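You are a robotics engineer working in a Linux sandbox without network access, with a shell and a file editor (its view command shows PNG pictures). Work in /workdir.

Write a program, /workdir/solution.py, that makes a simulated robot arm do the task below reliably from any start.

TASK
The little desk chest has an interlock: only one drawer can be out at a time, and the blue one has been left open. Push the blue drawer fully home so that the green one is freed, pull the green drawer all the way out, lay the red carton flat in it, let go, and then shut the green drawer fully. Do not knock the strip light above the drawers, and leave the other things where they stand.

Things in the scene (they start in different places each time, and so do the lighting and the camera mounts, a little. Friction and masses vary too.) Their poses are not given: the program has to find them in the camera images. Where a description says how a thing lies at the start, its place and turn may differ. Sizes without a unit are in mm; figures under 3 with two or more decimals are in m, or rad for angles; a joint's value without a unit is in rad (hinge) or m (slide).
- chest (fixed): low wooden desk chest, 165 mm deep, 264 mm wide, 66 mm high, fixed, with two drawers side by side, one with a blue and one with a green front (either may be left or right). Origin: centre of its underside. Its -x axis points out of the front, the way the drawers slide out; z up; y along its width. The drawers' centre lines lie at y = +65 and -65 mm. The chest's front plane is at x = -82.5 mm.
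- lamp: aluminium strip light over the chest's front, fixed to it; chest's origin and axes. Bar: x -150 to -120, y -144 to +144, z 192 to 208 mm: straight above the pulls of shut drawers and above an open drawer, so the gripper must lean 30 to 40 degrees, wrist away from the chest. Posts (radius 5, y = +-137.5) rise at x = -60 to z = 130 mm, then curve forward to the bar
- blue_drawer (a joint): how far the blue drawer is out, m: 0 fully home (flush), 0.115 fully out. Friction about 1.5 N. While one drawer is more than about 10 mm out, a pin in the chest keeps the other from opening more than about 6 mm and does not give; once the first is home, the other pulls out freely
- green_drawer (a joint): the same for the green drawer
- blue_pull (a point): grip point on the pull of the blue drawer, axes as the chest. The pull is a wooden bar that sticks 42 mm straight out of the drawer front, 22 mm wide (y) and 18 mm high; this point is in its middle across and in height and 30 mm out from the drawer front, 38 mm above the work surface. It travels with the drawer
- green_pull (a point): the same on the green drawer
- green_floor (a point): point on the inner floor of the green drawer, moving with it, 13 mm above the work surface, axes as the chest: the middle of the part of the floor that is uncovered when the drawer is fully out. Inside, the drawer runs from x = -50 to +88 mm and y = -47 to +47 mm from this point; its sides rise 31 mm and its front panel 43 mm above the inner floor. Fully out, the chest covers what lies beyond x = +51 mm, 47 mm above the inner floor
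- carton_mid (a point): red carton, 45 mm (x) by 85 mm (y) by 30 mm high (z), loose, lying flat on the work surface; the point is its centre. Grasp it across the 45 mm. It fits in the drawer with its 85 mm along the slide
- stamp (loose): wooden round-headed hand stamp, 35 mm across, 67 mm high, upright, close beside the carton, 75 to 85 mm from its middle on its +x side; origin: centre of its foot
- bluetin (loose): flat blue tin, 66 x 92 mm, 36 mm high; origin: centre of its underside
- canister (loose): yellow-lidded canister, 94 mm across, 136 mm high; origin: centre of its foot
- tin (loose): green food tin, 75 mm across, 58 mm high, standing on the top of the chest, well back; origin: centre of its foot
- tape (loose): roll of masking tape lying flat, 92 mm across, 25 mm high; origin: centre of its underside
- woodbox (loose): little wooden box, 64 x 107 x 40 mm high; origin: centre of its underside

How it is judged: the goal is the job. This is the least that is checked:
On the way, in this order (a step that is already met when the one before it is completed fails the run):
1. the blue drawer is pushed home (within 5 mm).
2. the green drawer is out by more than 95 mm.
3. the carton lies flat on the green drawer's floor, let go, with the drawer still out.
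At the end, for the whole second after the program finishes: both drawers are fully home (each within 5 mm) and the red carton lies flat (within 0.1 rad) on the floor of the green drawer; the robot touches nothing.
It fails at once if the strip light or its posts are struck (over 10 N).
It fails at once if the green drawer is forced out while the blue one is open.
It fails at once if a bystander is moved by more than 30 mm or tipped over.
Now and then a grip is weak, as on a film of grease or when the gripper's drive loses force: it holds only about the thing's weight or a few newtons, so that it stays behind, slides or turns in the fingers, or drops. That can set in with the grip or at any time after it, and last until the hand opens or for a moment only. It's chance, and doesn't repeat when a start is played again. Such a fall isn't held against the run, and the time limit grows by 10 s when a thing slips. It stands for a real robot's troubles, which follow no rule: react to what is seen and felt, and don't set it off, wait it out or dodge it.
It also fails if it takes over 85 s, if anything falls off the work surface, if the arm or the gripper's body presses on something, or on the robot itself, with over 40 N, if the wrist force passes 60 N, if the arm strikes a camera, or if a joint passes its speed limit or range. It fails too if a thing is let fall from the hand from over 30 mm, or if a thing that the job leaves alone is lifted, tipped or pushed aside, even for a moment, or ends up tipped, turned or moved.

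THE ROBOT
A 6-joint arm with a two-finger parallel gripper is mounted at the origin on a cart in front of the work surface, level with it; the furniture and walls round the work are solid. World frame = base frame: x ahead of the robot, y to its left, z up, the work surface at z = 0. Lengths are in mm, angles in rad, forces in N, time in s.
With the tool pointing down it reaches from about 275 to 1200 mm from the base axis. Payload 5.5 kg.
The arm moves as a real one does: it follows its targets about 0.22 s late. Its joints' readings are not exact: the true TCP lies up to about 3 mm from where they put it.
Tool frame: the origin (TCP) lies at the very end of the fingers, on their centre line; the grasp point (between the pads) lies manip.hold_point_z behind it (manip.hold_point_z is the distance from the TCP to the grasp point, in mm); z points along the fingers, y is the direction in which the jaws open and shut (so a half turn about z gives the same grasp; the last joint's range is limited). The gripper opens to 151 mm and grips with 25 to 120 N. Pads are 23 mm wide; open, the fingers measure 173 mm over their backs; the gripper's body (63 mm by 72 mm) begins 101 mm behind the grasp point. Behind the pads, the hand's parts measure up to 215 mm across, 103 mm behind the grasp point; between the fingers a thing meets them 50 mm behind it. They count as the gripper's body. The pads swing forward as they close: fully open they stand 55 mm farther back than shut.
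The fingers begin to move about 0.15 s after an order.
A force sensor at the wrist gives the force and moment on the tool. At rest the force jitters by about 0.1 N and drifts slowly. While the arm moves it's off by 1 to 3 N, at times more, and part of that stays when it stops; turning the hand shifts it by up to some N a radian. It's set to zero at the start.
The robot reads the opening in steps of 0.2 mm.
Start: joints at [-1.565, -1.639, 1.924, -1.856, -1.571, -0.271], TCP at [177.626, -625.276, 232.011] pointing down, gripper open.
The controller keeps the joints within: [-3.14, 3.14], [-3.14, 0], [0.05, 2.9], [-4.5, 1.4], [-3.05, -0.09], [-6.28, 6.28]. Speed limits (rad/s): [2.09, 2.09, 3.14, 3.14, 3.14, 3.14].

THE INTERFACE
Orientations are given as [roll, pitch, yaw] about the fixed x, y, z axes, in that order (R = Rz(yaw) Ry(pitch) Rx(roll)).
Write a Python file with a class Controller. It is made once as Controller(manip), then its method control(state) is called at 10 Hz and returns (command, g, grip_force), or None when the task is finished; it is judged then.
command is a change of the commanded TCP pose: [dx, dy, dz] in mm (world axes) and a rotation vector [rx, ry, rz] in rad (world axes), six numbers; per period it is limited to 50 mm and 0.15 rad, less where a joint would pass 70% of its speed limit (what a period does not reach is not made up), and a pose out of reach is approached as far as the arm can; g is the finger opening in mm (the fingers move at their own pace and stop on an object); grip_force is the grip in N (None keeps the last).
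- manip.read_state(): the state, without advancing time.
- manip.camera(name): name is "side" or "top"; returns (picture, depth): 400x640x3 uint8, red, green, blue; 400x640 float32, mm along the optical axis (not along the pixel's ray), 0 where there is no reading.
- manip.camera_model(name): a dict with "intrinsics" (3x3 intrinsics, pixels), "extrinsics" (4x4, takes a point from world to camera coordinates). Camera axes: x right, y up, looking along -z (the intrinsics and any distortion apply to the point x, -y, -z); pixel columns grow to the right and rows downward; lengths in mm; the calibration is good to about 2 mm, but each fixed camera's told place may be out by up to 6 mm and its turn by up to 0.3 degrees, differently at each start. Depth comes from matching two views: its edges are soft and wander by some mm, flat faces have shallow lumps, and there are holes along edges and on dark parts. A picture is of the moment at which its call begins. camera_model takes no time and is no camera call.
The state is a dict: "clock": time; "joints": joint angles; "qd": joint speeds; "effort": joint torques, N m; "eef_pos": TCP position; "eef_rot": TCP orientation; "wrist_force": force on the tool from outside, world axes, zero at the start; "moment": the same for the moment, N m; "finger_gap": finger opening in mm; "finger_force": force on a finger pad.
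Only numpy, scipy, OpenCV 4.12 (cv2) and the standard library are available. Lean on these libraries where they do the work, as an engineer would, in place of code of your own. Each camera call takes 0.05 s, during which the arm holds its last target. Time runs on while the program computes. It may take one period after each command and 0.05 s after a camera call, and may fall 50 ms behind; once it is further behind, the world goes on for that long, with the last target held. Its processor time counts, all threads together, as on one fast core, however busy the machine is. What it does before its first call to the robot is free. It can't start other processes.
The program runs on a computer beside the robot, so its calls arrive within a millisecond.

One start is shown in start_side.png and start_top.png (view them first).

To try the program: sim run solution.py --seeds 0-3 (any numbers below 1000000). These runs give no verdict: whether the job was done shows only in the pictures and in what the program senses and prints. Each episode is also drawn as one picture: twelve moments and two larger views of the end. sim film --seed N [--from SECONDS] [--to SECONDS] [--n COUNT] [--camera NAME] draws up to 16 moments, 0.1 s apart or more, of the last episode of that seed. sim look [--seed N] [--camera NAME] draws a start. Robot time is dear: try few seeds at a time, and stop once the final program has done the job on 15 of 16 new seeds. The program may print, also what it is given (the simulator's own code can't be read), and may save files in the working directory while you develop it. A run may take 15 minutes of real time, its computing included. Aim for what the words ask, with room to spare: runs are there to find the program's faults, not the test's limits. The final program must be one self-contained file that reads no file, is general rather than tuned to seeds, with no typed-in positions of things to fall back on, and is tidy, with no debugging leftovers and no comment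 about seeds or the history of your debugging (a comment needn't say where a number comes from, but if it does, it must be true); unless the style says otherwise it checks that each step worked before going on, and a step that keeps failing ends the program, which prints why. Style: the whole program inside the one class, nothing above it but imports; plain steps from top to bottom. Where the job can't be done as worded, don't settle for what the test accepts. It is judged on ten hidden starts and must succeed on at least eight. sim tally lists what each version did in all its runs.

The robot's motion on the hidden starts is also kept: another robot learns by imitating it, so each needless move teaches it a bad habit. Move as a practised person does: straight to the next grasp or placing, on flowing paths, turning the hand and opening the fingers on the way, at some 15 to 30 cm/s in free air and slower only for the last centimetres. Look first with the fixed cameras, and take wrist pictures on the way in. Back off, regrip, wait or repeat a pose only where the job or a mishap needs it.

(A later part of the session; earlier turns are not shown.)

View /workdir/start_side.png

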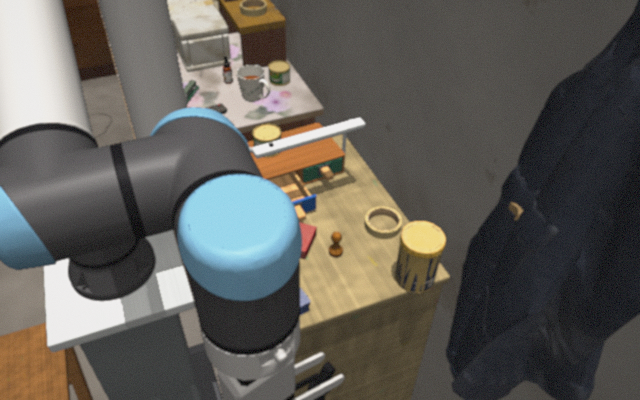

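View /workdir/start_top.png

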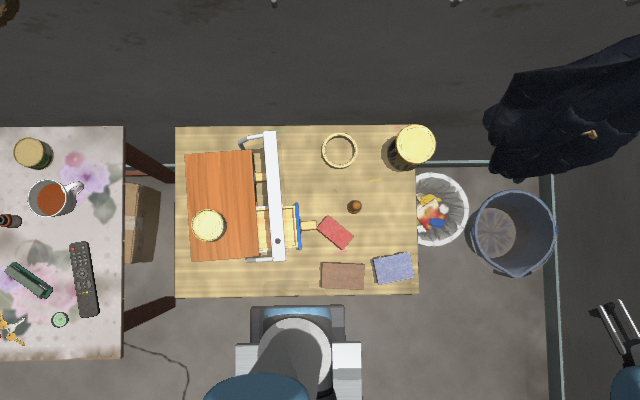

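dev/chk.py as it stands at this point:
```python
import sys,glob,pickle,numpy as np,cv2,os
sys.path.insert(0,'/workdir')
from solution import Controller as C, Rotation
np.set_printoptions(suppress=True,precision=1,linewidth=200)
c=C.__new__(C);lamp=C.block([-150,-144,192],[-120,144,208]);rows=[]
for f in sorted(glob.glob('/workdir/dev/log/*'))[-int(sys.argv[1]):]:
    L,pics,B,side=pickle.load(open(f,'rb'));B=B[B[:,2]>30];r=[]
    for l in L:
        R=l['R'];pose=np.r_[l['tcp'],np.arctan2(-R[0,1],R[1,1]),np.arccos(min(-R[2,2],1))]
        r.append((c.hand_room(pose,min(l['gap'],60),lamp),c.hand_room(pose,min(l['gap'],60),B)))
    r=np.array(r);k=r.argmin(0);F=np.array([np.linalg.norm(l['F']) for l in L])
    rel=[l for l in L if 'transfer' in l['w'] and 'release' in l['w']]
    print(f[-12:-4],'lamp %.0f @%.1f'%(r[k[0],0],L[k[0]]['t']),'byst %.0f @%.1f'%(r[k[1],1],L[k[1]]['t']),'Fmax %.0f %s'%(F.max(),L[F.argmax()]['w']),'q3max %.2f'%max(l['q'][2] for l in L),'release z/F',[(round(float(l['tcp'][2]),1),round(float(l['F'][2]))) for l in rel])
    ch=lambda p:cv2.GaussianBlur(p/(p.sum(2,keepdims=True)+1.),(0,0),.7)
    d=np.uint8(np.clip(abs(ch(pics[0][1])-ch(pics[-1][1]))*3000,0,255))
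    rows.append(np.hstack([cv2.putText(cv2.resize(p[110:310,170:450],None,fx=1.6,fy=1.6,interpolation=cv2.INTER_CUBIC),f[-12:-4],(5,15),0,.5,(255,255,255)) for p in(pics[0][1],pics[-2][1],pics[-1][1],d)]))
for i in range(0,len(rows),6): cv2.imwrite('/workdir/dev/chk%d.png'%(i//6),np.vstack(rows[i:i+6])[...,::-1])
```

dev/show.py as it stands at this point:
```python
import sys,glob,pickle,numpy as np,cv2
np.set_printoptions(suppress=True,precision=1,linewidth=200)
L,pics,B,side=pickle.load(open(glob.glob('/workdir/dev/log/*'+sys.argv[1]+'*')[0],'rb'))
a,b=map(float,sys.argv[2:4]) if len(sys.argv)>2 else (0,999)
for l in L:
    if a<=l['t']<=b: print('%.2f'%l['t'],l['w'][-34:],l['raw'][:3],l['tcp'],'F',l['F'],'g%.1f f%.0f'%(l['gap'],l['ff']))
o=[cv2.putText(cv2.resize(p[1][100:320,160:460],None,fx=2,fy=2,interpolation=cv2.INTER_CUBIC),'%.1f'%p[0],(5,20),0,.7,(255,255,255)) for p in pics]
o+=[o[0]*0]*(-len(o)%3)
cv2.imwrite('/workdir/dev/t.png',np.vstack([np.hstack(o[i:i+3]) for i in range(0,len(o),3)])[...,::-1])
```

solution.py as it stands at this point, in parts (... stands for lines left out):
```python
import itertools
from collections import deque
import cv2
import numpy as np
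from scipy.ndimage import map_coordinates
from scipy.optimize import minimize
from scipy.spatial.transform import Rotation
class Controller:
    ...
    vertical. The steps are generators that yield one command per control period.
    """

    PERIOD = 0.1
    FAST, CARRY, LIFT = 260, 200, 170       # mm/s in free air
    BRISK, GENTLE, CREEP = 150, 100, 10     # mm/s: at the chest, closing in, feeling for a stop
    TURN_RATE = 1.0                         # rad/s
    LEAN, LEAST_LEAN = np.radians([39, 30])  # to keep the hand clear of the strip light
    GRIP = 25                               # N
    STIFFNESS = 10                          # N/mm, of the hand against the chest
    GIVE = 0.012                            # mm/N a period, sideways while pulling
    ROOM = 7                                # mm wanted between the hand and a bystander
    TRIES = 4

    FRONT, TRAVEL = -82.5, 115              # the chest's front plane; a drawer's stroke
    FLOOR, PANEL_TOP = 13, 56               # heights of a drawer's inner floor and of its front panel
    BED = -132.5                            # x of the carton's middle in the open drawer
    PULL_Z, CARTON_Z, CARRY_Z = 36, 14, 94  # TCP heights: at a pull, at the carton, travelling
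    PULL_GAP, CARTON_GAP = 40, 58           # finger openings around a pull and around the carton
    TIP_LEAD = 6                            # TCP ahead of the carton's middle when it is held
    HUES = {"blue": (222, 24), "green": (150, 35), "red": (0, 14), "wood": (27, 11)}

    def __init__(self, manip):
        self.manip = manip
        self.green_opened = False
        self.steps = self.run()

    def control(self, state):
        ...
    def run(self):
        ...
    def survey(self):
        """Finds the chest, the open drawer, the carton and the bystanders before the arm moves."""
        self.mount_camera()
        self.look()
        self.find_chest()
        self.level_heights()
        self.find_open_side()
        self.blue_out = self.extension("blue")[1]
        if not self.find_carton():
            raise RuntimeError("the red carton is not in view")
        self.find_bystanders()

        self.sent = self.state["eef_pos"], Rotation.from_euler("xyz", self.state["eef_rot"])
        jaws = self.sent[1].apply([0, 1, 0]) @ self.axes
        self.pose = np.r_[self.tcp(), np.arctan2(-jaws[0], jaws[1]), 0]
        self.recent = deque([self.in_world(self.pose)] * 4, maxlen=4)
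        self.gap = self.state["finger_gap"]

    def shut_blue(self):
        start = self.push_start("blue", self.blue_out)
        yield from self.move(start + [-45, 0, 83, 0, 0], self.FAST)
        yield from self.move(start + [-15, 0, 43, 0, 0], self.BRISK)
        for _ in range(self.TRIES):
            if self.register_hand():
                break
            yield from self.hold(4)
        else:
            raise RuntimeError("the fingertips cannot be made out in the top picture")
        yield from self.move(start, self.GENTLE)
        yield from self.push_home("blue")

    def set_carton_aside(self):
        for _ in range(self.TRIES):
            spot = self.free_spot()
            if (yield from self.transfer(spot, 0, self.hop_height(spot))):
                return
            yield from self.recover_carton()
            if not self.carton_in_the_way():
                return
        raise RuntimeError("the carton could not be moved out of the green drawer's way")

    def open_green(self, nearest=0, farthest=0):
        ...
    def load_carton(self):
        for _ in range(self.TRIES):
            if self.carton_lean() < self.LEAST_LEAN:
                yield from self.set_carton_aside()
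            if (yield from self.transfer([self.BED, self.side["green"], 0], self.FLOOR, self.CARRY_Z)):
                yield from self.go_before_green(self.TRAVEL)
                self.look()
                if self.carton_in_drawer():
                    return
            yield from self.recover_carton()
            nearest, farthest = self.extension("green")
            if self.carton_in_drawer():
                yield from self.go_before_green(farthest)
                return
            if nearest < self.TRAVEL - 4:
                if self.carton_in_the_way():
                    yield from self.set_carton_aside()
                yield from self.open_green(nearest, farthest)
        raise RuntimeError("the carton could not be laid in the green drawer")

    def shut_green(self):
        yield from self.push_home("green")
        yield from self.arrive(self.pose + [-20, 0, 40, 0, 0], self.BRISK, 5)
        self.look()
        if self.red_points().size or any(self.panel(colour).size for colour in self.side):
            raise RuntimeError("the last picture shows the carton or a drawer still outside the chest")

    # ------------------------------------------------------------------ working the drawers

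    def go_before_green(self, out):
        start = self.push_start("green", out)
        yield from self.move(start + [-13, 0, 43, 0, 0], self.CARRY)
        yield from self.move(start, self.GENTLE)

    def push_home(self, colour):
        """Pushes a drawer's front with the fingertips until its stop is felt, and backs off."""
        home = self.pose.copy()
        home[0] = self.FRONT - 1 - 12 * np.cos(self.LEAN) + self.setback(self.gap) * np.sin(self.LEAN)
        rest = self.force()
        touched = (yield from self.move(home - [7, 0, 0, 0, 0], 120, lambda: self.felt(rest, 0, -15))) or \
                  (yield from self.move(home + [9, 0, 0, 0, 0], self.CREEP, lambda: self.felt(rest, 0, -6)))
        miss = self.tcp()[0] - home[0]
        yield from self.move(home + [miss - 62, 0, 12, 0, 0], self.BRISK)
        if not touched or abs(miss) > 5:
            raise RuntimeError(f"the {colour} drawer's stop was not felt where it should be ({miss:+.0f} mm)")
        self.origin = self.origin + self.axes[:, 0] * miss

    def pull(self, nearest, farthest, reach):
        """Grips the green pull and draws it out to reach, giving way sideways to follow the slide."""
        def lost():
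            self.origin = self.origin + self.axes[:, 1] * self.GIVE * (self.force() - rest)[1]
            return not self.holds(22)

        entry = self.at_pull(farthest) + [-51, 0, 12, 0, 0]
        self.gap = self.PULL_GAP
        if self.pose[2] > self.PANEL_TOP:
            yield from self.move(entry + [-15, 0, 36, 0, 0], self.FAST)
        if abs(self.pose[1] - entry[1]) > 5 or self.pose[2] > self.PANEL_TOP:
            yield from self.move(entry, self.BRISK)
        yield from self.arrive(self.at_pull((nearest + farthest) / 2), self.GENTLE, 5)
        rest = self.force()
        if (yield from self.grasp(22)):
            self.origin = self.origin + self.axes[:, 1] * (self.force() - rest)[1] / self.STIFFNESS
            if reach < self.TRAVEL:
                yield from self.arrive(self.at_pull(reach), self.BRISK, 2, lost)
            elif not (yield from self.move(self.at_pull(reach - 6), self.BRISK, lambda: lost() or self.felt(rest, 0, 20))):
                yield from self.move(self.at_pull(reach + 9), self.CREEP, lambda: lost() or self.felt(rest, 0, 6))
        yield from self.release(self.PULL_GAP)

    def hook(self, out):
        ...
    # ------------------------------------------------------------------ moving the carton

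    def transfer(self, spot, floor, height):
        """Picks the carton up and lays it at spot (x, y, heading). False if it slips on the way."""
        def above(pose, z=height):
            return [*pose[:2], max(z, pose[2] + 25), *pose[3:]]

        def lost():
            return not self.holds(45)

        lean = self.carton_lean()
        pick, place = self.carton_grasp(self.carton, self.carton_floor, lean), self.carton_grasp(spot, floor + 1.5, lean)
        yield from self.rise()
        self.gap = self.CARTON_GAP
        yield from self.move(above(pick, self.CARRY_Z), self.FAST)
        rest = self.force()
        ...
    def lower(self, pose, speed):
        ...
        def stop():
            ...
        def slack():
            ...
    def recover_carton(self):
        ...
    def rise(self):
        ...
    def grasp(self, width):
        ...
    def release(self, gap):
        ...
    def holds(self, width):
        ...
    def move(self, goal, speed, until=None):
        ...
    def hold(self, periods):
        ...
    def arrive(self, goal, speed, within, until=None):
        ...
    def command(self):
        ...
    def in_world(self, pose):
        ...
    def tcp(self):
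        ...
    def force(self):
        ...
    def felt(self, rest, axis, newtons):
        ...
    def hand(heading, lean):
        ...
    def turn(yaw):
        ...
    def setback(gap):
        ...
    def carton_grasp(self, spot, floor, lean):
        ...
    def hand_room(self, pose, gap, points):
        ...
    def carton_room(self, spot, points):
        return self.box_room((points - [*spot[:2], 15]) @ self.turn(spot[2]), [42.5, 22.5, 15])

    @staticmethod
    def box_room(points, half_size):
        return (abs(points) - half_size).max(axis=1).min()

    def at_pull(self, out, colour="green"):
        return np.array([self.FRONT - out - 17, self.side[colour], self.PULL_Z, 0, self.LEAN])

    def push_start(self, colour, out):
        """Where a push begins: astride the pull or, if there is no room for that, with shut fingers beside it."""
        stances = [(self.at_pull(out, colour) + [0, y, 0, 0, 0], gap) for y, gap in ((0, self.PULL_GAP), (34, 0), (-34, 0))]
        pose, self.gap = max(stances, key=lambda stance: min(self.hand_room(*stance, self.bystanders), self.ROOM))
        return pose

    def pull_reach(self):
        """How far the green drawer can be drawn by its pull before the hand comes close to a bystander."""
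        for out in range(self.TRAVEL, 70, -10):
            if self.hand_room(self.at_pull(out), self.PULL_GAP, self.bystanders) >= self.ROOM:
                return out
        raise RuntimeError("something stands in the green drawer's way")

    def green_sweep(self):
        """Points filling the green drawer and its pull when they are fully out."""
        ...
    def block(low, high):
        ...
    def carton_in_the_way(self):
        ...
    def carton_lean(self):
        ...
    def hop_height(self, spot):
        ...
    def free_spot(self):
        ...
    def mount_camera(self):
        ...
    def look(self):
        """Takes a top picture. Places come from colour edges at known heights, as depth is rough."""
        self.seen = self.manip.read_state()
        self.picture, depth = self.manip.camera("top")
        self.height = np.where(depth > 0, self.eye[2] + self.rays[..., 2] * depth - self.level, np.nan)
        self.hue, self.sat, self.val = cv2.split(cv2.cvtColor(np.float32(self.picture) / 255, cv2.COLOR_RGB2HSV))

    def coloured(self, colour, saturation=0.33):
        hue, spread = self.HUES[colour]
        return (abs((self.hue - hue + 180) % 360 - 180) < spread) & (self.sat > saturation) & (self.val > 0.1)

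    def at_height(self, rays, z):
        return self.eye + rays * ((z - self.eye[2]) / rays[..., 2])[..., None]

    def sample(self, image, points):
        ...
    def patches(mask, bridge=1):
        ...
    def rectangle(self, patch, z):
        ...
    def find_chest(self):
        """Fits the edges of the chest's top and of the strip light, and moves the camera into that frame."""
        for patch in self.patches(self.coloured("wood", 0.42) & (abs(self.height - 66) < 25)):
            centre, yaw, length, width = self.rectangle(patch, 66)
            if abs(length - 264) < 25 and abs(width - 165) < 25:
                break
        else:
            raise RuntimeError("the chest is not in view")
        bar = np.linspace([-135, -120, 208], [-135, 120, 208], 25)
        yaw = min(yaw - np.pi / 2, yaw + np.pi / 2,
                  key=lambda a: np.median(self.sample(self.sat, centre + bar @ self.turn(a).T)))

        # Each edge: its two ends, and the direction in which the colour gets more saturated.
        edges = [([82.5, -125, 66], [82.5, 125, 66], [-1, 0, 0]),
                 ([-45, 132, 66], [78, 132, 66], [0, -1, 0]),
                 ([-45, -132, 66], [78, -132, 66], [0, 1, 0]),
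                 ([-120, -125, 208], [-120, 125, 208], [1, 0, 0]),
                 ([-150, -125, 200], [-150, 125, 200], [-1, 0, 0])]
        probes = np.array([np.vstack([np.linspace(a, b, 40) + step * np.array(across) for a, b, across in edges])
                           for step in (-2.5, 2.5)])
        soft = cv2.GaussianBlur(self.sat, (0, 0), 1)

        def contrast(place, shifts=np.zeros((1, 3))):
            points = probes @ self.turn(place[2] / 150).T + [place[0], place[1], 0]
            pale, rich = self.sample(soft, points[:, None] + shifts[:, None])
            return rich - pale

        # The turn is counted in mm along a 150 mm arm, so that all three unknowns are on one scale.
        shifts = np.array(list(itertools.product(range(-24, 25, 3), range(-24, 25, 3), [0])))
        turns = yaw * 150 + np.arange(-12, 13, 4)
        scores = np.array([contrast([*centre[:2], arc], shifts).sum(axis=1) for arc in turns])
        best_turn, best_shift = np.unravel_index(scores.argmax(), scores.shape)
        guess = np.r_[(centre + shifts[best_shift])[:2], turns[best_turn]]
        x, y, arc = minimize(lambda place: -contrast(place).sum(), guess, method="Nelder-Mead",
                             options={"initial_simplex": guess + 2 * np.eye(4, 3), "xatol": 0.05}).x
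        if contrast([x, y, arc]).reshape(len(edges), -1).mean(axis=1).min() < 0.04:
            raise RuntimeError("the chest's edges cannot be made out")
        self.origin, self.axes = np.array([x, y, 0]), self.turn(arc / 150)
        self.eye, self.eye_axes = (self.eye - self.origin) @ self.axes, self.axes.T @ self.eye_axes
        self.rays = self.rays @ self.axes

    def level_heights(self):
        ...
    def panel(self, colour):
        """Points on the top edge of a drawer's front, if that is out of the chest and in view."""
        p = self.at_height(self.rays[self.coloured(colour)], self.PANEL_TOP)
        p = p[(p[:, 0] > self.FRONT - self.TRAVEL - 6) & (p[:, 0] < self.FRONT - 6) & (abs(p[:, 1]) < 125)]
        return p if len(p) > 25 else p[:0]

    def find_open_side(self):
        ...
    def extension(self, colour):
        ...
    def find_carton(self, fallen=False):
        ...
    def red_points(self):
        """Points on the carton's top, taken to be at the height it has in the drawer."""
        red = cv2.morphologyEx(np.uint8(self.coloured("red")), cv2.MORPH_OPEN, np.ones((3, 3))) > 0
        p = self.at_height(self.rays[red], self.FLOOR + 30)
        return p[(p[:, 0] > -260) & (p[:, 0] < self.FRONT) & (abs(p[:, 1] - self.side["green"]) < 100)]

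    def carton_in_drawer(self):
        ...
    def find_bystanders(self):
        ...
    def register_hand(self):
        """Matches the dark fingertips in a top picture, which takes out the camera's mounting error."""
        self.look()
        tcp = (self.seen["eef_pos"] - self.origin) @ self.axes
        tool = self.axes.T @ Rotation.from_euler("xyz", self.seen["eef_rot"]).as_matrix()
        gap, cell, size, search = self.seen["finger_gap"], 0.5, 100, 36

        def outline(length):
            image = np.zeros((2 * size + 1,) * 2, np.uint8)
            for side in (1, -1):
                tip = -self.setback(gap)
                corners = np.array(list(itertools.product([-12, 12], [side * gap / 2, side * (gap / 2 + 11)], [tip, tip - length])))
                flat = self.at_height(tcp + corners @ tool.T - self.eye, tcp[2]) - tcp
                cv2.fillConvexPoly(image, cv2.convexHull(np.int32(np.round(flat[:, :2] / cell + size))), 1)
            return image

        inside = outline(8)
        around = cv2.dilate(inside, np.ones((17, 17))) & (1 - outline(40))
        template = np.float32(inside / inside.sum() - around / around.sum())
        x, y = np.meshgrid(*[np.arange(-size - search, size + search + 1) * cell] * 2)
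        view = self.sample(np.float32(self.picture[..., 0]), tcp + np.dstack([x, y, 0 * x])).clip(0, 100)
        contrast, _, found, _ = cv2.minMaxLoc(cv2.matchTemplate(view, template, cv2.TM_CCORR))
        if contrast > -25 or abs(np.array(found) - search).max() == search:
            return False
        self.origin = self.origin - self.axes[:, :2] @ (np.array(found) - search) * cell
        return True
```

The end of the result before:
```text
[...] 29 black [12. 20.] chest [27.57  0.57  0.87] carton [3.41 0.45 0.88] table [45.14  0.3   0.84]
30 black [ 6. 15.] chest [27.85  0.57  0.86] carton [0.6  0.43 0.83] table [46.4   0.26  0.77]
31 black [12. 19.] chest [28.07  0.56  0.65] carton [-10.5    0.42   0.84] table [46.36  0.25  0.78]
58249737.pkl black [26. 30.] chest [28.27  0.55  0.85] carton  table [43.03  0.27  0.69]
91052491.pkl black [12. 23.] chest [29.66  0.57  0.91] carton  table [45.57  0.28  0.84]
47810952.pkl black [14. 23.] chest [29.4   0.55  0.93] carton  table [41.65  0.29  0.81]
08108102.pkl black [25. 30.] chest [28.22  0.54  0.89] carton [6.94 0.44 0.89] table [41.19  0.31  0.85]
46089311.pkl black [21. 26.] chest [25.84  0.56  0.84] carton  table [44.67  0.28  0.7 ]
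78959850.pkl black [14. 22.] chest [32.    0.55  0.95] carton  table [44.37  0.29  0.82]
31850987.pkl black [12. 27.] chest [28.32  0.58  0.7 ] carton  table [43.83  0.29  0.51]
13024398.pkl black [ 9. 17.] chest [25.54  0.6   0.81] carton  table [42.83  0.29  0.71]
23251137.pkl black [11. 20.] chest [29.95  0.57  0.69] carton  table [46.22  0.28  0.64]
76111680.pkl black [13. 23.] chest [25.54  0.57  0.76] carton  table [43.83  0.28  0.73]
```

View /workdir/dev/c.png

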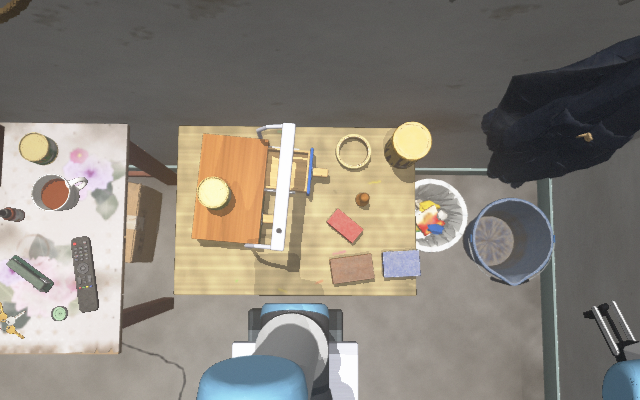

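```bash
cd /workdir; python3 - <<'E'
s=open('solution.py').read()
def rep(a,b,n=1):
    global s
    assert s.count(a)==n,(a,s.count(a))
    s=s.replace(a,b)
rep('''    HUES = {"blue": (222, 24), "green": (150, 35), "red": (0, 14), "wood": (27, 11)}
''','''
    # Hue and its spread in degrees, and the least saturation.
    COLOURS = {"blue": (225, 28, 0.27), "green": (145, 45, 0.22), "red": (1, 15, 0.3), "wood": (27, 11, 0.42)}
''')
rep('''    def coloured(self, colour, saturation=0.33):
        hue, spread = self.HUES[colour]
''','''    def coloured(self, colour):
        hue, spread, saturation = self.COLOURS[colour]
''')
rep("(self.val > 0.1)","(self.val > 0.15)")
rep('self.coloured("wood", 0.42)','self.coloured("wood")')
rep('''        return p if len(p) > 25 else p[:0]
''','''        return p[abs(p[:, 0] - np.median(p[:, 0])) < 8] if len(p) > 25 else p[:0]
''')
rep('''tcp + np.dstack([x, y, 0 * x])).clip(0, 100)
''','''tcp + np.dstack([x, y, 0 * x]))
        view = (view - np.float32(np.percentile(view, 3))).clip(0, 75)      # glare may lift the blacks
''')
rep("contrast > -25","contrast > -18")
rep('''                corners = np.array(list(itertools.product([-12, 12], [side * gap / 2, side * (gap / 2 + 11)], [tip, tip - length])))
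''','''                across = side * (gap / 2 + np.array([0, 11]))
                corners = np.array(list(itertools.product([-12, 12], across, [tip, tip - length])))
''')
rep('''        return p[(p[:, 0] > -260) & (p[:, 0] < self.FRONT) & (abs(p[:, 1] - self.side["green"]) < 100)]
''','''        return p[(p[:, 0] > -205) & (p[:, 0] < self.FRONT) & (abs(p[:, 1] - self.side["green"]) < 60)]
''')
rep('''"""Points on the carton's top, taken to be at the height it has in the drawer."""''','''"""Red points in the open green drawer's place, taken to be as high as a carton in it."""''')
# heading away from the wall
rep('''    def at_pull(self, out, colour="green"):
        return np.array([self.FRONT - out - 17, self.side[colour], self.PULL_Z, 0, self.LEAN])
''','''    def at_pull(self, out, colour="green"):
        return np.array([self.FRONT - out - 17, self.side[colour], self.PULL_Z, self.heading[colour], self.LEAN])

    def roomy_heading(self, y):
        """The heading at the drawer at y: straight, unless the wrist needs turning away from something tall."""
        tall = self.bystanders[self.bystanders[:, 2] > 150]

        def room(heading):
            pose = np.array([self.FRONT - self.TRAVEL - 30, y, self.PULL_Z, heading, self.LEAN])
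            return min(self.hand_room(pose, self.PULL_GAP, tall), self.ROOM + 3)

        return max(np.radians([0, -3, 3, -6, 6, -9, 9]), key=room)
''')
rep('''        self.find_bystanders()

''','''        self.find_bystanders()
        self.heading = {colour: self.roomy_heading(y) for colour, y in self.side.items()}

''')
rep('''        home[0] = self.FRONT - 1 - 12 * np.cos(self.LEAN) + self.setback(self.gap) * np.sin(self.LEAN)
''','''        tips = np.array([[-12, side * (self.gap / 2 + 11), -self.setback(self.gap)] for side in (1, -1)])
        home[0] = self.FRONT - 1 - self.hand(*home[3:]).apply(tips)[:, 0].max()
''')
rep('''        touched = (yield from self.move(home - [7, 0, 0, 0, 0], 120, lambda: self.felt(rest, 0, -15))) or \\
                  (yield from self.move(home + [9, 0, 0, 0, 0], self.CREEP, lambda: self.felt(rest, 0, -6)))
''','''        touched = yield from self.move(home - [7, 0, 0, 0, 0], 120, lambda: self.felt(rest, 0, -15))
        if not touched:
            touched = yield from self.move(home + [9, 0, 0, 0, 0], self.CREEP, lambda: self.felt(rest, 0, -6))
''')
rep('''        for _ in range(self.TRIES):
            if self.carton_lean() < self.LEAST_LEAN:''','''        bed = [self.BED, self.side["green"], self.heading["green"]]
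        for _ in range(self.TRIES):
            if self.carton_lean() < self.LEAST_LEAN:''')
rep('self.transfer([self.BED, self.side["green"], 0], self.FLOOR','self.transfer(bed, self.FLOOR')
rep("return (abs(points) - half_size).max(axis=1).min()","return (abs(points) - half_size).max(axis=1).min(initial=np.inf)")
rep('''        for out in range(self.TRAVEL, 70, -10):
            if self.hand_room(self.at_pull(out), self.PULL_GAP, self.bystanders) >= self.ROOM:
                return out
''','''        pull_middle = [self.FRONT - self.TRAVEL - 21, self.side["green"], 38]
        blocked = self.box_room(self.bystanders - pull_middle, [21, 11, 15]) < -5
        for out in range(self.TRAVEL, 60, -10):
            if not blocked and self.hand_room(self.at_pull(out), self.PULL_GAP, self.bystanders) >= self.ROOM:
                return out
''')
rep('''        def lost():
            self.origin = self.origin + self.axes[:, 1] * self.GIVE * (self.force() - rest)[1]
            return not self.holds(22)
''','''        def follow(newtons):
            self.origin = self.origin + self.axes[:, 1] * self.GIVE * (self.force() - rest)[1]
            return self.felt(rest, 0, newtons) or not self.holds(22)
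''')
rep("self.BRISK, 2, lost)","self.BRISK, 2, lambda: follow(20))")
rep("lambda: lost() or self.felt(rest, 0, 20)","lambda: follow(20)")
rep("lambda: lost() or self.felt(rest, 0, 6)","lambda: follow(6)")
rep('''    LEAN, LEAST_LEAN = np.radians([39, 30])  # to keep the hand clear of the strip light
''','''    LEAN = np.radians(39)                   # keeps the hand well clear of the strip light
    LEAST_LEAN = np.radians(30)
''')
open('solution.py','w').write(s)
E
python3 - <<'E'
import sys,glob,pickle,numpy as np,cv2
sys.path.insert(0,'/workdir')
from solution import Controller as C
for f in sorted(glob.glob('/workdir/dev/log/*')):
    L,pics,B,side=pickle.load(open(f,'rb'));c=C.__new__(C);c.side=side;o=[]
    for t,pic,h,c.eye,c.eye_axes,c.lens in pics[2:]:
        v,u=np.indices((400,640));c.rays=np.dstack([(u-c.lens[0,2])/c.lens[0,0],(c.lens[1,2]-v)/c.lens[1,1],-np.ones(u.shape)])@c.eye_axes.T
        c.hue,c.sat,c.val=cv2.split(cv2.cvtColor(np.float32(pic)/255,cv2.COLOR_RGB2HSV));c.height=np.float32(h)
        n=[]
        for col in('green','blue'):
            p=c.at_height(c.rays[c.coloured(col)],56);n.append(((p[:,0]>-203)&(p[:,0]<-88.5)&(abs(p[:,1])<125)).sum())
        o.append('g%d b%d r%d %.1f %s |'%(*n,len(c.red_points()),c.extension('green')[0],c.carton_in_drawer()))
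    print(f[-12:-4],*o[-3:])
E
cd dev; sed -i "s/'room',/'head',np.degrees(list(c.heading.values())),'room',/" off.py; python3 off.py | cut -c1-170
```

```text
47967422 g144 b0 r0 115.2 False | g142 b0 r363 114.8 True | g0 b0 r0 32.1 False |
70186539 g63 b0 r0 114.8 False | g129 b0 r355 114.6 True | g0 b0 r0 35.0 False |
34340175 g151 b0 r0 115.3 False | g151 b0 r364 115.3 True | g0 b0 r0 27.7 False |
35473672 g128 b0 r0 114.1 False | g123 b0 r351 114.2 True | g0 b0 r0 38.7 False |
45268593 g139 b0 r0 114.8 False | g143 b0 r346 114.8 True | g0 b0 r0 35.4 False |
76556878 g67 b0 r0 115.1 False | g135 b0 r355 114.7 True | g0 b0 r0 36.8 False |
53149645 g134 b0 r0 115.1 False | g131 b0 r338 115.0 True | g0 b0 r0 33.4 False |
68431800 g141 b0 r0 115.2 False | g146 b0 r358 113.7 True | g0 b0 r0 32.1 False |
36830262 g142 b0 r0 115.2 False | g145 b0 r359 115.1 True | g0 b0 r0 32.1 False |
76094313 g140 b0 r0 115.2 False | g145 b0 r362 115.2 True | g0 b0 r0 32.1 False |
00737780 g141 b0 r0 115.2 False | g145 b0 r360 114.2 True | g0 b0 r0 32.1 False |
65469495 g142 b0 r0 115.2 False | g142 b0 r361 115.1 True | g0 b0 r0 32.1 False |
04837393 g142 b0 r0 115.5 False | g140 b0 r347 115.5 True | g0 b0 r0 29.3 False |
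70888039 g141 b0 r0 115.1 False | g141 b0 r367 115.1 True | g0 b0 r0 32.1 False |
32072108 g139 b0 r0 114.6 False | g142 b0 r359 114.5 True | g0 b0 r0 29.4 False |
50893688 g140 b0 r0 114.6 False | g146 b0 r360 114.6 True | g0 b0 r0 29.4 False |
19160624 g83 b0 r408 115.0 False | g142 b0 r364 114.8 True | g0 b0 r0 32.1 False |
68132514 g108 b0 r363 115.4 False | g111 b0 r362 115.3 False | g113 b0 r362 115.3 False |
78513754 g72 b0 r403 113.5 False | g72 b0 r404 113.5 False | g72 b0 r403 113.5 False |
31595120 g114 b0 r360 115.4 False | g143 b0 r359 109.9 True | g0 b0 r0 32.1 False |
50680195 g143 b0 r0 114.6 False | g145 b0 r360 114.6 True | g0 b0 r0 29.4 False |
58249737 g134 b0 r0 115.0 False | g137 b0 r333 115.0 True | g0 b0 r0 36.4 False |
91052491 g144 b0 r0 114.4 False | g141 b0 r359 114.5 True | g0 b0 r0 29.9 False |
47810952 g130 b0 r0 115.4 False | g131 b0 r353 115.3 True | g0 b0 r0 33.0 False |
08108102 g0 b126 r0 34.5 False | g0 b126 r0 34.5 False | g0 b127 r0 34.5 False |
46089311 g70 b0 r0 114.8 False | g149 b0 r365 114.8 True | g0 b0 r0 29.0 False |
78959850 g137 b0 r0 114.9 False | g138 b0 r345 114.8 True | g0 b0 r0 29.7 False |
31850987 g139 b0 r0 114.9 False | g141 b0 r368 115.0 True | g0 b0 r0 38.0 False |
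13024398 g141 b0 r0 115.2 False | g143 b0 r339 115.2 True | g0 b0 r0 31.8 False |
23251137 g154 b0 r0 115.3 False | g155 b0 r357 115.4 True | g0 b0 r0 34.0 False |
76111680 g144 b0 r0 115.6 False | g145 b0 r359 115.7 True | g0 b0 r0 33.9 False |
0 -65.0 [72. 72.] carton [-325.31   82.51   -0.64] lean 33.0 reach 115 push -65.0 65.0 head [0. 0.] room [63. 44.  3.] None 5174 [0.33 0.   0.  ]
1 -65.0 [88. 88.] carton [-259.32   40.45   -0.86] lean 39.0 reach 115 push -65.0 65.0 head [0. 0.] room [20. 42. 25.] [-307.37   40.      0.  ] 5680 [0.32 0.   0.06]
2 -65.0 [93. 93.] carton [-382.11   34.47   -1.  ] lean 39.0 reach 115 push -65.0 65.0 head [0. 0.] room [46. 13. -6.] None 5727 [0.3 0.  0. ]
3 -65 [32. 66.] carton [-335.25  -25.05   -0.46] lean 39.0 reach 115 push -65.0 65.0 head [0. 0.] room [23. 48.  5.] None 6222 [0.38 0.   0.  ]
4 -65.0 [101. 101.] carton [-299.85   49.63   -0.63] lean 39.0 reach 115 push -65.0 65.0 head [0. 0.] room [30. 30. 13.] None 5322 [0.32 0.   0.  ]
5 -65.0 [103. 103.] carton [-261.2  -117.71   -0.25] lean 39.0 reach 115 push -65.0 65.0 head [0. 0.] room [58. 63. 15.] None 6166 [0.3 0.  0. ]
6 65.0 [65. 65.] carton [-325.7    -3.83   -0.2 ] lean 39.0 reach 115 push 65.0 -65.0 head [0. 0.] room [80. 30. 20.] None 5474 [0.34 0.   0.  ]
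7 -65.0 [111. 111.] carton [-267.04   50.87   -0.45] lean 39.0 reach 115 push -65.0 65.0 head [0. 0.] room [14. 33. 10.] [-307.37   51.43    0.  ] 5320 [0.29 0.   0.03]
8 65.0 [76. 76.] carton [-225.25  -95.58   -0.27] lean 39.0 reach 115 push 65.0 -65.0 head [0. 0.] room [64. 46. 17.] [-272.63  -17.14    0.  ] 5865 [0.3  0.   0.12]
9 -65.0 [101. 101.] carton [-343.86  -12.83   -0.66] lean 39.0 reach 115 push -65.0 65.0 head [0. 0.] room [17. 34. 23.] None 6225 [0.29 0.   0.  ]
10 -65.0 [85. 85.] carton [-303.07  -96.31    0.19] lean 33.0 reach 115 push -65.0 65.0 head [0. 0.] room [45. 27. -3.] None 5807 [0.31 0.   0.  ]
11 -65.0 [98. 98.] carton [-309.39   35.82   -0.39] lean 39.0 reach 115 push -65.0 65.0 head [0. 0.] room [44. 19. 11.] None 5630 [0.31 0.   0.  ]
12 65.0 [100. 100.] carton [-295.84  -43.58   -0.9 ] lean 39.0 reach 115 push 65.0 -65.0 head [0. 0.] room [41. 63. -3.] None 5412 [0.32 0.   0.  ]
13 65.0 [112. 112.] carton [-246.1   -48.21   -0.3 ] lean 39.0 reach 115 push 65.0 -65.0 head [0. 0.] room [30. 17. 26.] [-261.05   17.14    0.  ] 6449 [0.3  0.   0.12]
14 -65.0 [99. 99.] carton [-285.76  -28.8    -0.22] lean 39.0 reach 115 push -65.0 65.0 head [0. 0.] room [40. 56. 16.] None 5273 [0.32 0.   0.  ]
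15 -65.0 [80. 80.] carton [-275.22   -5.83   -0.63] lean 39.0 reach 115 push -65.0 65.0 head [0. 0.] room [54. 34. 11.] None 5576 [0.32 0.   0.  ]
16 -65.0 [89. 89.] carton [-248.94   23.11   -0.4 ] lean 39.0 reach 115 push -65.0 65.0 head [0. 0.] room [18. 39. 20.] [-272.63   17.14    0.  ] 5839 [0.3  0.   0.02]
17 65.0 [102. 102.] carton [-275.62  -43.03   -0.17] lean 39.0 reach 115 push 65.0 -65.0 head [0. 0.] room [45. 14. 18.] [-272.63  -17.14    0.  ] 5257 [0.3  0.   0.01]
18 65 [35. 69.] carton [-354.06   74.38   -0.46] lean 39.0 reach 115 push 65.0 -65.0 head [0. 0.] room [53. 17. 16.] None 5116 [0.32 0.   0.  ]
19 -65.0 [71. 71.] carton [-356.72   92.97   -0.59] lean 39.0 reach 115 push -65.0 65.0 head [0. 0.] room [16. 50.  6.] None 4701 [0.34 0.   0.  ]
20 65.0 [79. 79.] carton [-303.16  -47.72   -0.53] lean 39.0 reach 115 push 65.0 -65.0 head [0. 0.] room [37. 44. 23.] None 5000 [0.29 0.   0.  ]
21 65.0 [97. 97.] carton [-288.34   71.26   -0.41] lean 39.0 reach 115 push 65.0 -65.0 head [0. 0.] room [43. 16. 21.] None 5304 [0.35 0.   0.  ]
22 -65 [32. 66.] carton [-267.87  -57.23   -0.22] lean 39.0 reach 115 push -65.0 65.0 head [0. 0.] room [47. 29. 21.] None 6064 [0.35 0.   0.  ]
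23 65.0 [96. 96.] carton [-292.84   71.35   -0.52] lean 39.0 reach 115 push 65.0 -65.0 head [0. 0.] room [49. 13. 19.] None 6069 [0.33 0.   0.  ]
24 65.0 [88. 88.] carton [-319.27   19.51   -0.69] lean 39.0 reach 115 push 65.0 -65.0 head [0. 0.] room [22. 30. 30.] None 5677 [0.28 0.   0.  ]
25 -65.0 [101. 101.] carton [-373.15   78.67   -1.03] lean 39.0 reach 115 push -65.0 65.0 head [0. 0.] room [45. 53. 19.] None 4869 [0.32 0.   0.  ]
26 -65.0 [66. 66.] carton [-373.46  -30.46   -0.88] lean 39.0 reach 115 push -65.0 65.0 head [0. 0.] room [70. 47. 15.] None 6090 [0.37 0.   0.  ]
27 65.0 [108. 108.] carton [-258.09  -32.32   -0.17] lean 39.0 reach 75 push 65.0 -31.0 head [0. 0.] room [43.  2. 21.] [-272.63  -17.14    0.  ] 5600 [0.38 0.   0.02]
28 65.0 [81. 81.] carton [-313.91   99.79   -0.81] lean 33.0 reach 115 push 65.0 -65.0 head [0. 0.] room [44. 28.  3.] None 5445 [0.35 0.   0.  ]
29 65.0 [80. 80.] carton [-235.74  -69.15   -0.73] lean 39.0 reach 115 push 65.0 -65.0 head [0. 0.] room [24. 16. 13.] [-261.05    5.71    0.  ] 6050 [0.3  0.   0.11]
30 65.0 [91. 91.] carton [-299.41   46.75   -0.14] lean 39.0 reach 105 push 65.0 -31.0 head [0. 0.] room [37.  4. 15.] None 5813 [0.25 0.   0.  ]
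31 -65.0 [111. 111.] carton [-329.28   29.75   -1.34] lean 39.0 reach 115 push -65.0 65.0 head [0. 0.] room [35. 23. 22.] None 5291 [0.32 0.   0.  ]
```

```bash
cd /workdir; sed -i 's/range(self.TRAVEL, 60, -10)/range(self.TRAVEL, 70, -10)/' solution.py; python3 dev/mk.py; sim run dev/dbg.py --seeds 100 | grep -v -e drawn -e printed
printf '    def roomy_heading(s,y): return np.radians(-6)\n' > dev/inj2.py; python3 dev/mk.py dev/inj2.py; sim run dev/dbg.py --seeds 103| grep -v -e drawn -e printed; python3 dev/chk.py 2
```

View /workdir/dev/chk0.png

```text
seed 100: ran (21.15 s)
  peaks (forces smoothed over 0.04 s; joint_speed as a share of its limit): {'wrist_N': 18.96, 'joint_speed': 0.26}
    ext blue [114.5 114.5]
    blue side -65.0 carton [-294.9   62.5   -0.6] in way False 48422079.pkl
    register True [13.5 -4.5  0. ]
      t=2.9 origin shift [13.5 -4.5  0. ]
      t=5.7 origin shift [-2.4 -0.   0. ]
      t=7.9 origin shift [0.  1.2 0. ]
    ext green [115.1 115.1]
    ext green [115.1 115.1]
      t=19.0 origin shift [-0.3 -0.   0. ]
    Done: the carton is in the green drawer and both drawers are home.
1 run
seed 103: ran (22.5 s, 0.05 s of it while the program computed)
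  peaks (forces smoothed over 0.04 s; joint_speed as a share of its limit): {'wrist_N': 19.66, 'joint_speed': 0.23}
    ext blue [112.3 112.3]
    blue side 65.0 carton [-3.362e+02  1.549e+02 -2.000e-01] in way False 00508278.pkl
    register True [-8.  -0.5  0. ]
      t=2.9 origin shift [-8.  -0.5  0. ]
      t=6.0 origin shift [ 0.8 -0.   0. ]
    ext green [114.5 114.5]
    ext green [114.5 114.5]
      t=20.4 origin shift [ 0.3 -0.   0. ]
    Done: the carton is in the green drawer and both drawers are home.
1 run
48422079 lamp 28 @18.7 byst 11 @12.2 Fmax 21 open_green:113/pull:194 q3max 2.57 release z/F [(30.6, -2), (29.4, -2)]
00508278 lamp 25 @5.7 byst 13 @12.9 Fmax 19 shut_green:148/push_home:171 q3max 2.42 release z/F [(30.6, -1), (29.4, -1)]
```

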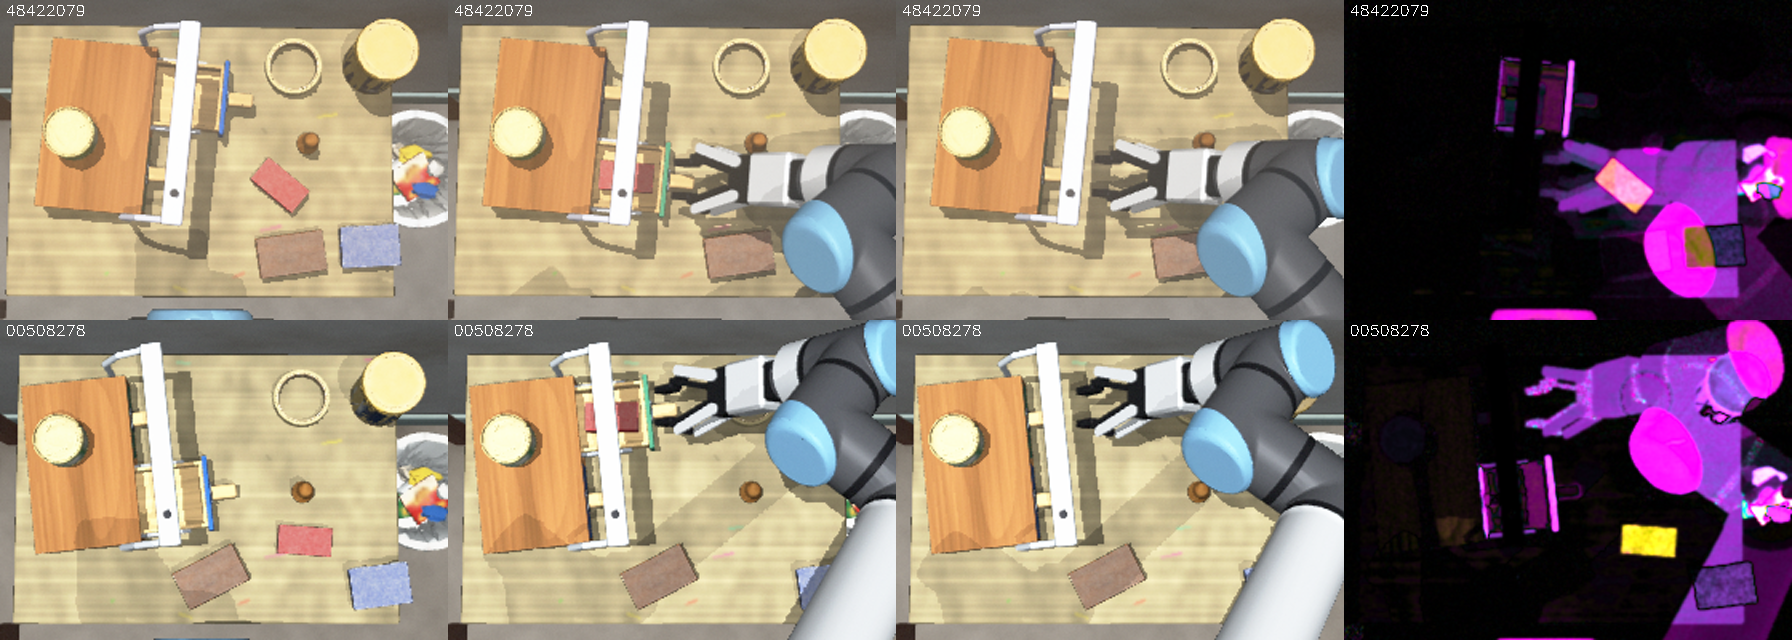

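```bash
cd /workdir; python3 - <<'E'
s=open('solution.py').read()
def rep(a,b,n=1):
    global s
    assert s.count(a)==n,(a,s.count(a))
    s=s.replace(a,b)
rep("0.5, 100, 36","0.5, 100, 44")
rep('self.push_home("blue")','self.push_home("blue", tolerance=6)')
rep('self.push_home("green")','self.push_home("green", tolerance=4)')
rep('''    def push_home(self, colour):
        """Pushes a drawer's front with the fingertips until its stop is felt, and backs off."""''','''    def push_home(self, colour, tolerance):
        """Pushes a drawer's front with the fingertips until its stop is felt, and backs off.

        Where the stop is felt also corrects the chest's place along the slide.
        """''')
rep("abs(miss) > 5","abs(miss) > tolerance")
rep("home - [7, 0, 0, 0, 0]","home - [8, 0, 0, 0, 0]")
open('solution.py','w').write(s)
E
sim run solution.py --seeds 200-207 | grep -v printed
```

```text
seed 200: ran (20.6 s, 0.05 s of it while the program computed)
  peaks (forces smoothed over 0.04 s; joint_speed as a share of its limit): {'wrist_N': 20.14, 'joint_speed': 0.18}
    Done: the carton is in the green drawer and both drawers are home.
seed 201: ran (21.43 s, 0.08 s of it while the program computed)
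  peaks (forces smoothed over 0.04 s; joint_speed as a share of its limit): {'wrist_N': 14.01, 'joint_speed': 0.15}
    Done: the carton is in the green drawer and both drawers are home.
seed 202: ran (21.74 s, 0.09 s of it while the program computed)
  peaks (forces smoothed over 0.04 s; joint_speed as a share of its limit): {'wrist_N': 18.46, 'joint_speed': 0.24}
    Done: the carton is in the green drawer and both drawers are home.
seed 203: ran (21.45 s)
  peaks (forces smoothed over 0.04 s; joint_speed as a share of its limit): {'wrist_N': 15.37, 'joint_speed': 0.23}
    Done: the carton is in the green drawer and both drawers are home.
seed 204: ran (22.15 s)
  peaks (forces smoothed over 0.04 s; joint_speed as a share of its limit): {'wrist_N': 22.15, 'joint_speed': 0.36}
    Done: the carton is in the green drawer and both drawers are home.
seed 205: ran (21.21 s, 0.06 s of it while the program computed)
  peaks (forces smoothed over 0.04 s; joint_speed as a share of its limit): {'wrist_N': 17.3, 'joint_speed': 0.28}
    Done: the carton is in the green drawer and both drawers are home.
seed 206: ran (21.71 s, 0.06 s of it while the program computed)
  peaks (forces smoothed over 0.04 s; joint_speed as a share of its limit): {'wrist_N': 17.66, 'joint_speed': 0.32}
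    Done: the carton is in the green drawer and both drawers are home.
seed 207: ran (21.42 s, 0.07 s of it while the program computed)
  peaks (forces smoothed over 0.04 s; joint_speed as a share of its limit): {'wrist_N': 19.22, 'joint_speed': 0.25}
    Done: the carton is in the green drawer and both drawers are home.
seed 200 drawn, picture: /workdir/pics/film_76_200.png
seed 201 drawn, picture: /workdir/pics/film_76_201.png
seed 202 drawn, picture: /workdir/pics/film_76_202.png
seed 203 drawn, picture: /workdir/pics/film_76_203.png
seed 204 drawn, picture: /workdir/pics/film_76_204.png
seed 205 drawn, picture: /workdir/pics/film_76_205.png
seed 206 drawn, picture: /workdir/pics/film_76_206.png
seed 207 drawn, picture: /workdir/pics/film_76_207.png
8 run
```

```bash
cd /workdir; sim run solution.py --seeds 208-215 | grep -v -e printed -e drawn; sim film --seed 200 --camera top --n 12; ls -t pics | head -3; python3 -c "
import cv2,glob;print(cv2.imread(sorted(glob.glob('pics/*_200*'))[-1]).shape)"
```

```text
seed 208: ran (21.74 s, 0.09 s of it while the program computed)
  peaks (forces smoothed over 0.04 s; joint_speed as a share of its limit): {'wrist_N': 20.44, 'joint_speed': 0.24}
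    Done: the carton is in the green drawer and both drawers are home.
seed 209: ran (22.13 s, 0.08 s of it while the program computed)
  peaks (forces smoothed over 0.04 s; joint_speed as a share of its limit): {'wrist_N': 21.33, 'joint_speed': 0.2}
    Done: the carton is in the green drawer and both drawers are home.
seed 210: ran (21.65 s)
  peaks (forces smoothed over 0.04 s; joint_speed as a share of its limit): {'wrist_N': 18.03, 'joint_speed': 0.27}
    Done: the carton is in the green drawer and both drawers are home.
seed 211: ran (22.35 s)
  peaks (forces smoothed over 0.04 s; joint_speed as a share of its limit): {'wrist_N': 14.74, 'joint_speed': 0.38}
    Done: the carton is in the green drawer and both drawers are home.
seed 212: ran (21.85 s)
  peaks (forces smoothed over 0.04 s; joint_speed as a share of its limit): {'wrist_N': 22.36, 'joint_speed': 0.36}
    Done: the carton is in the green drawer and both drawers are home.
seed 213: ran (21.63 s, 0.08 s of it while the program computed)
  peaks (forces smoothed over 0.04 s; joint_speed as a share of its limit): {'wrist_N': 16.38, 'joint_speed': 0.36}
    Done: the carton is in the green drawer and both drawers are home.
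seed 214: ran (22.45 s)
  peaks (forces smoothed over 0.04 s; joint_speed as a share of its limit): {'wrist_N': 16.98, 'joint_speed': 0.19}
    Done: the carton is in the green drawer and both drawers are home.
seed 215: ran (22.12 s, 0.07 s of it while the program computed)
  peaks (forces smoothed over 0.04 s; joint_speed as a share of its limit): {'wrist_N': 19.58, 'joint_speed': 0.34}
    Done: the carton is in the green drawer and both drawers are home.
8 run
picture: /workdir/pics/part_0_200.png
part_0_200.png
film_84_215.png
film_84_214.png
(675, 1200, 3)
```

```bash
cd /workdir; for s in $(seq 200 215); do sim film --seed $s --camera top --n 16 >/dev/null; done; python3 - <<'E'
import cv2,glob,os,numpy as np
rows=[]
for s in range(200,216):
    im=cv2.imread(max(glob.glob(f'pics/part_*_{s}.png'),key=os.path.getmtime));h,w=im.shape[0]//4,im.shape[1]//4
    t=lambda k:cv2.resize(im[k//4*h:(k//4+1)*h,k%4*w:(k%4+1)*w][int(h*.27):int(h*.77),int(w*.18):int(w*.82)],(310,182),interpolation=cv2.INTER_CUBIC)
    r=np.hstack([t(0),t(12),t(15)]);cv2.putText(r,str(s),(3,14),0,.5,(255,255,255));rows.append(r)
cv2.imwrite('dev/t.png',np.hstack([np.vstack(rows[:8]),np.vstack(rows[8:])]))
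E
sim tally | tail -30
```

View /workdir/dev/t.png

```text
versions 1-8: 43 runs
version 9, dev/f_mid.py: 1 runs, on seeds 0; peak wrist force 19 N, highest fall 46 mm, largest shift of a thing to be left alone 0 mm
version 10, dev/f_edge.py: 1 runs, on seeds 0; peak wrist force 73 N, highest fall 30 mm, largest shift of a thing to be left alone 0 mm
version 11, dev/f_in.py: 1 runs, on seeds 0; peak wrist force 38 N, highest fall 15 mm, largest shift of a thing to be left alone 0 mm
version 12, dev/f_pull.py: 1 runs, on seeds 0; peak wrist force 18 N, highest fall 0 mm, largest shift of a thing to be left alone 0 mm
version 13, dev/f_edge.py: 3 runs, on seeds 0-2; peak wrist force 19 N, highest fall 37 mm, largest shift of a thing to be left alone 0 mm
version 14, dev/f_panel.py: 2 runs, on seeds 0-1; peak wrist force 47 N, highest fall 12 mm, largest shift of a thing to be left alone 0 mm
version 15, dev/f_rim.py: 2 runs, on seeds 0-1; peak wrist force 19 N, highest fall 13 mm, largest shift of a thing to be left alone 0 mm
version 16, dev/f_rim.py: 2 runs, on seeds 0-1; peak wrist force 19 N, highest fall 12 mm, largest shift of a thing to be left alone 0 mm
version 17, dev/dbg.py: 10 runs, on seeds 100-109; peak wrist force 20 N, highest fall 0 mm, largest shift of a thing to be left alone 0 mm
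version 18, dev/dbg.py: 1 runs, on seeds 100; peak wrist force 19 N, highest fall 0 mm, largest shift of a thing to be left alone 0 mm
version 19, dev/dbg.py: 1 runs, on seeds 103; peak wrist force 20 N, highest fall 0 mm, largest shift of a thing to be left alone 0 mm
version 20, solution.py as it stands: 16 runs, on seeds 200-215; peak wrist force 22 N, highest fall 1 mm, largest shift of a thing to be left alone 0 mm
```

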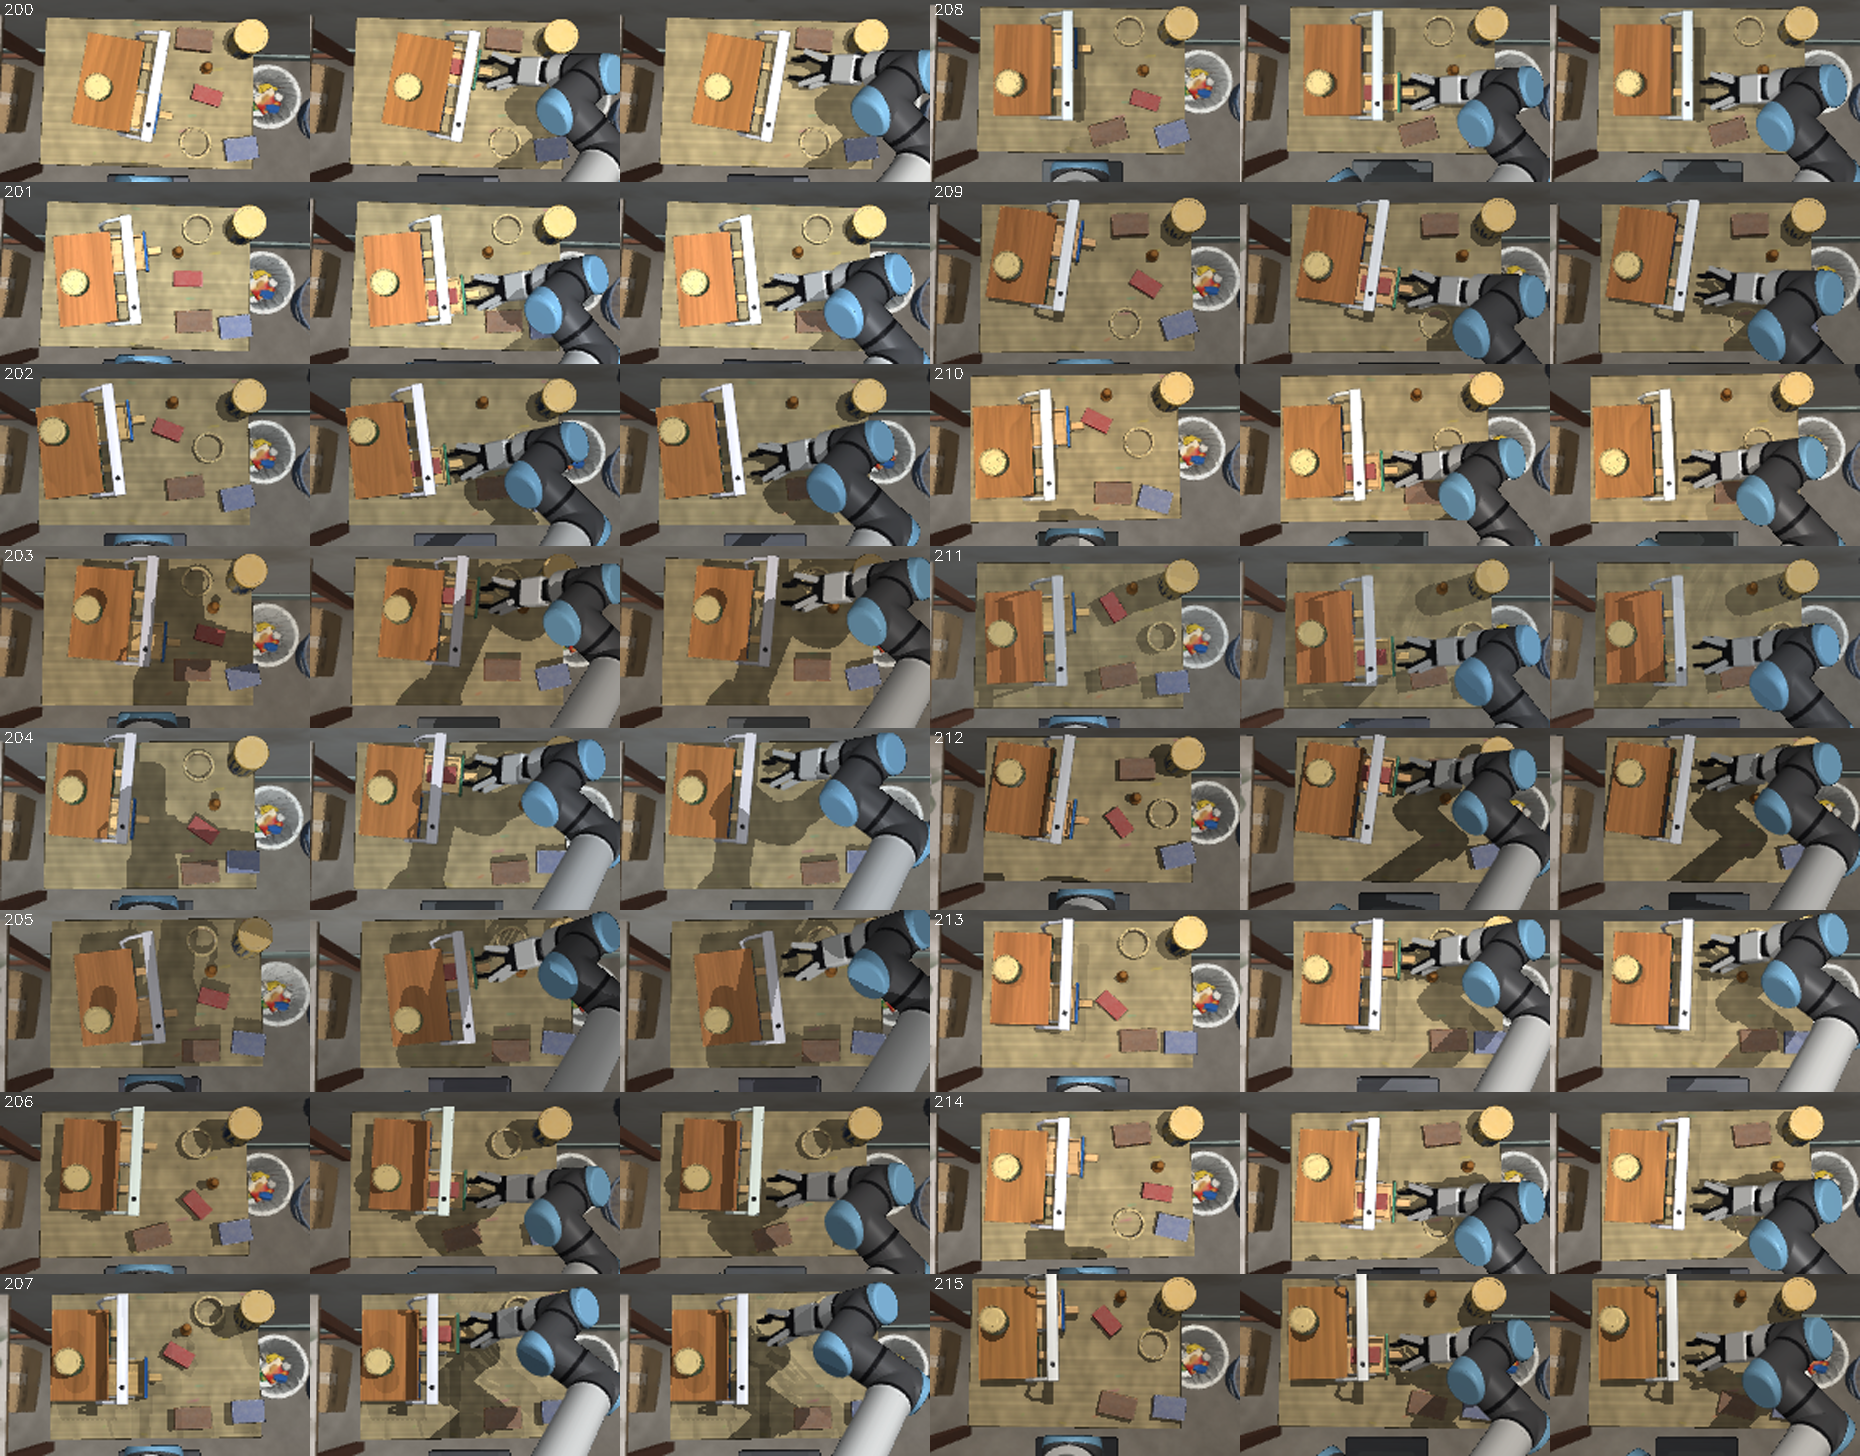

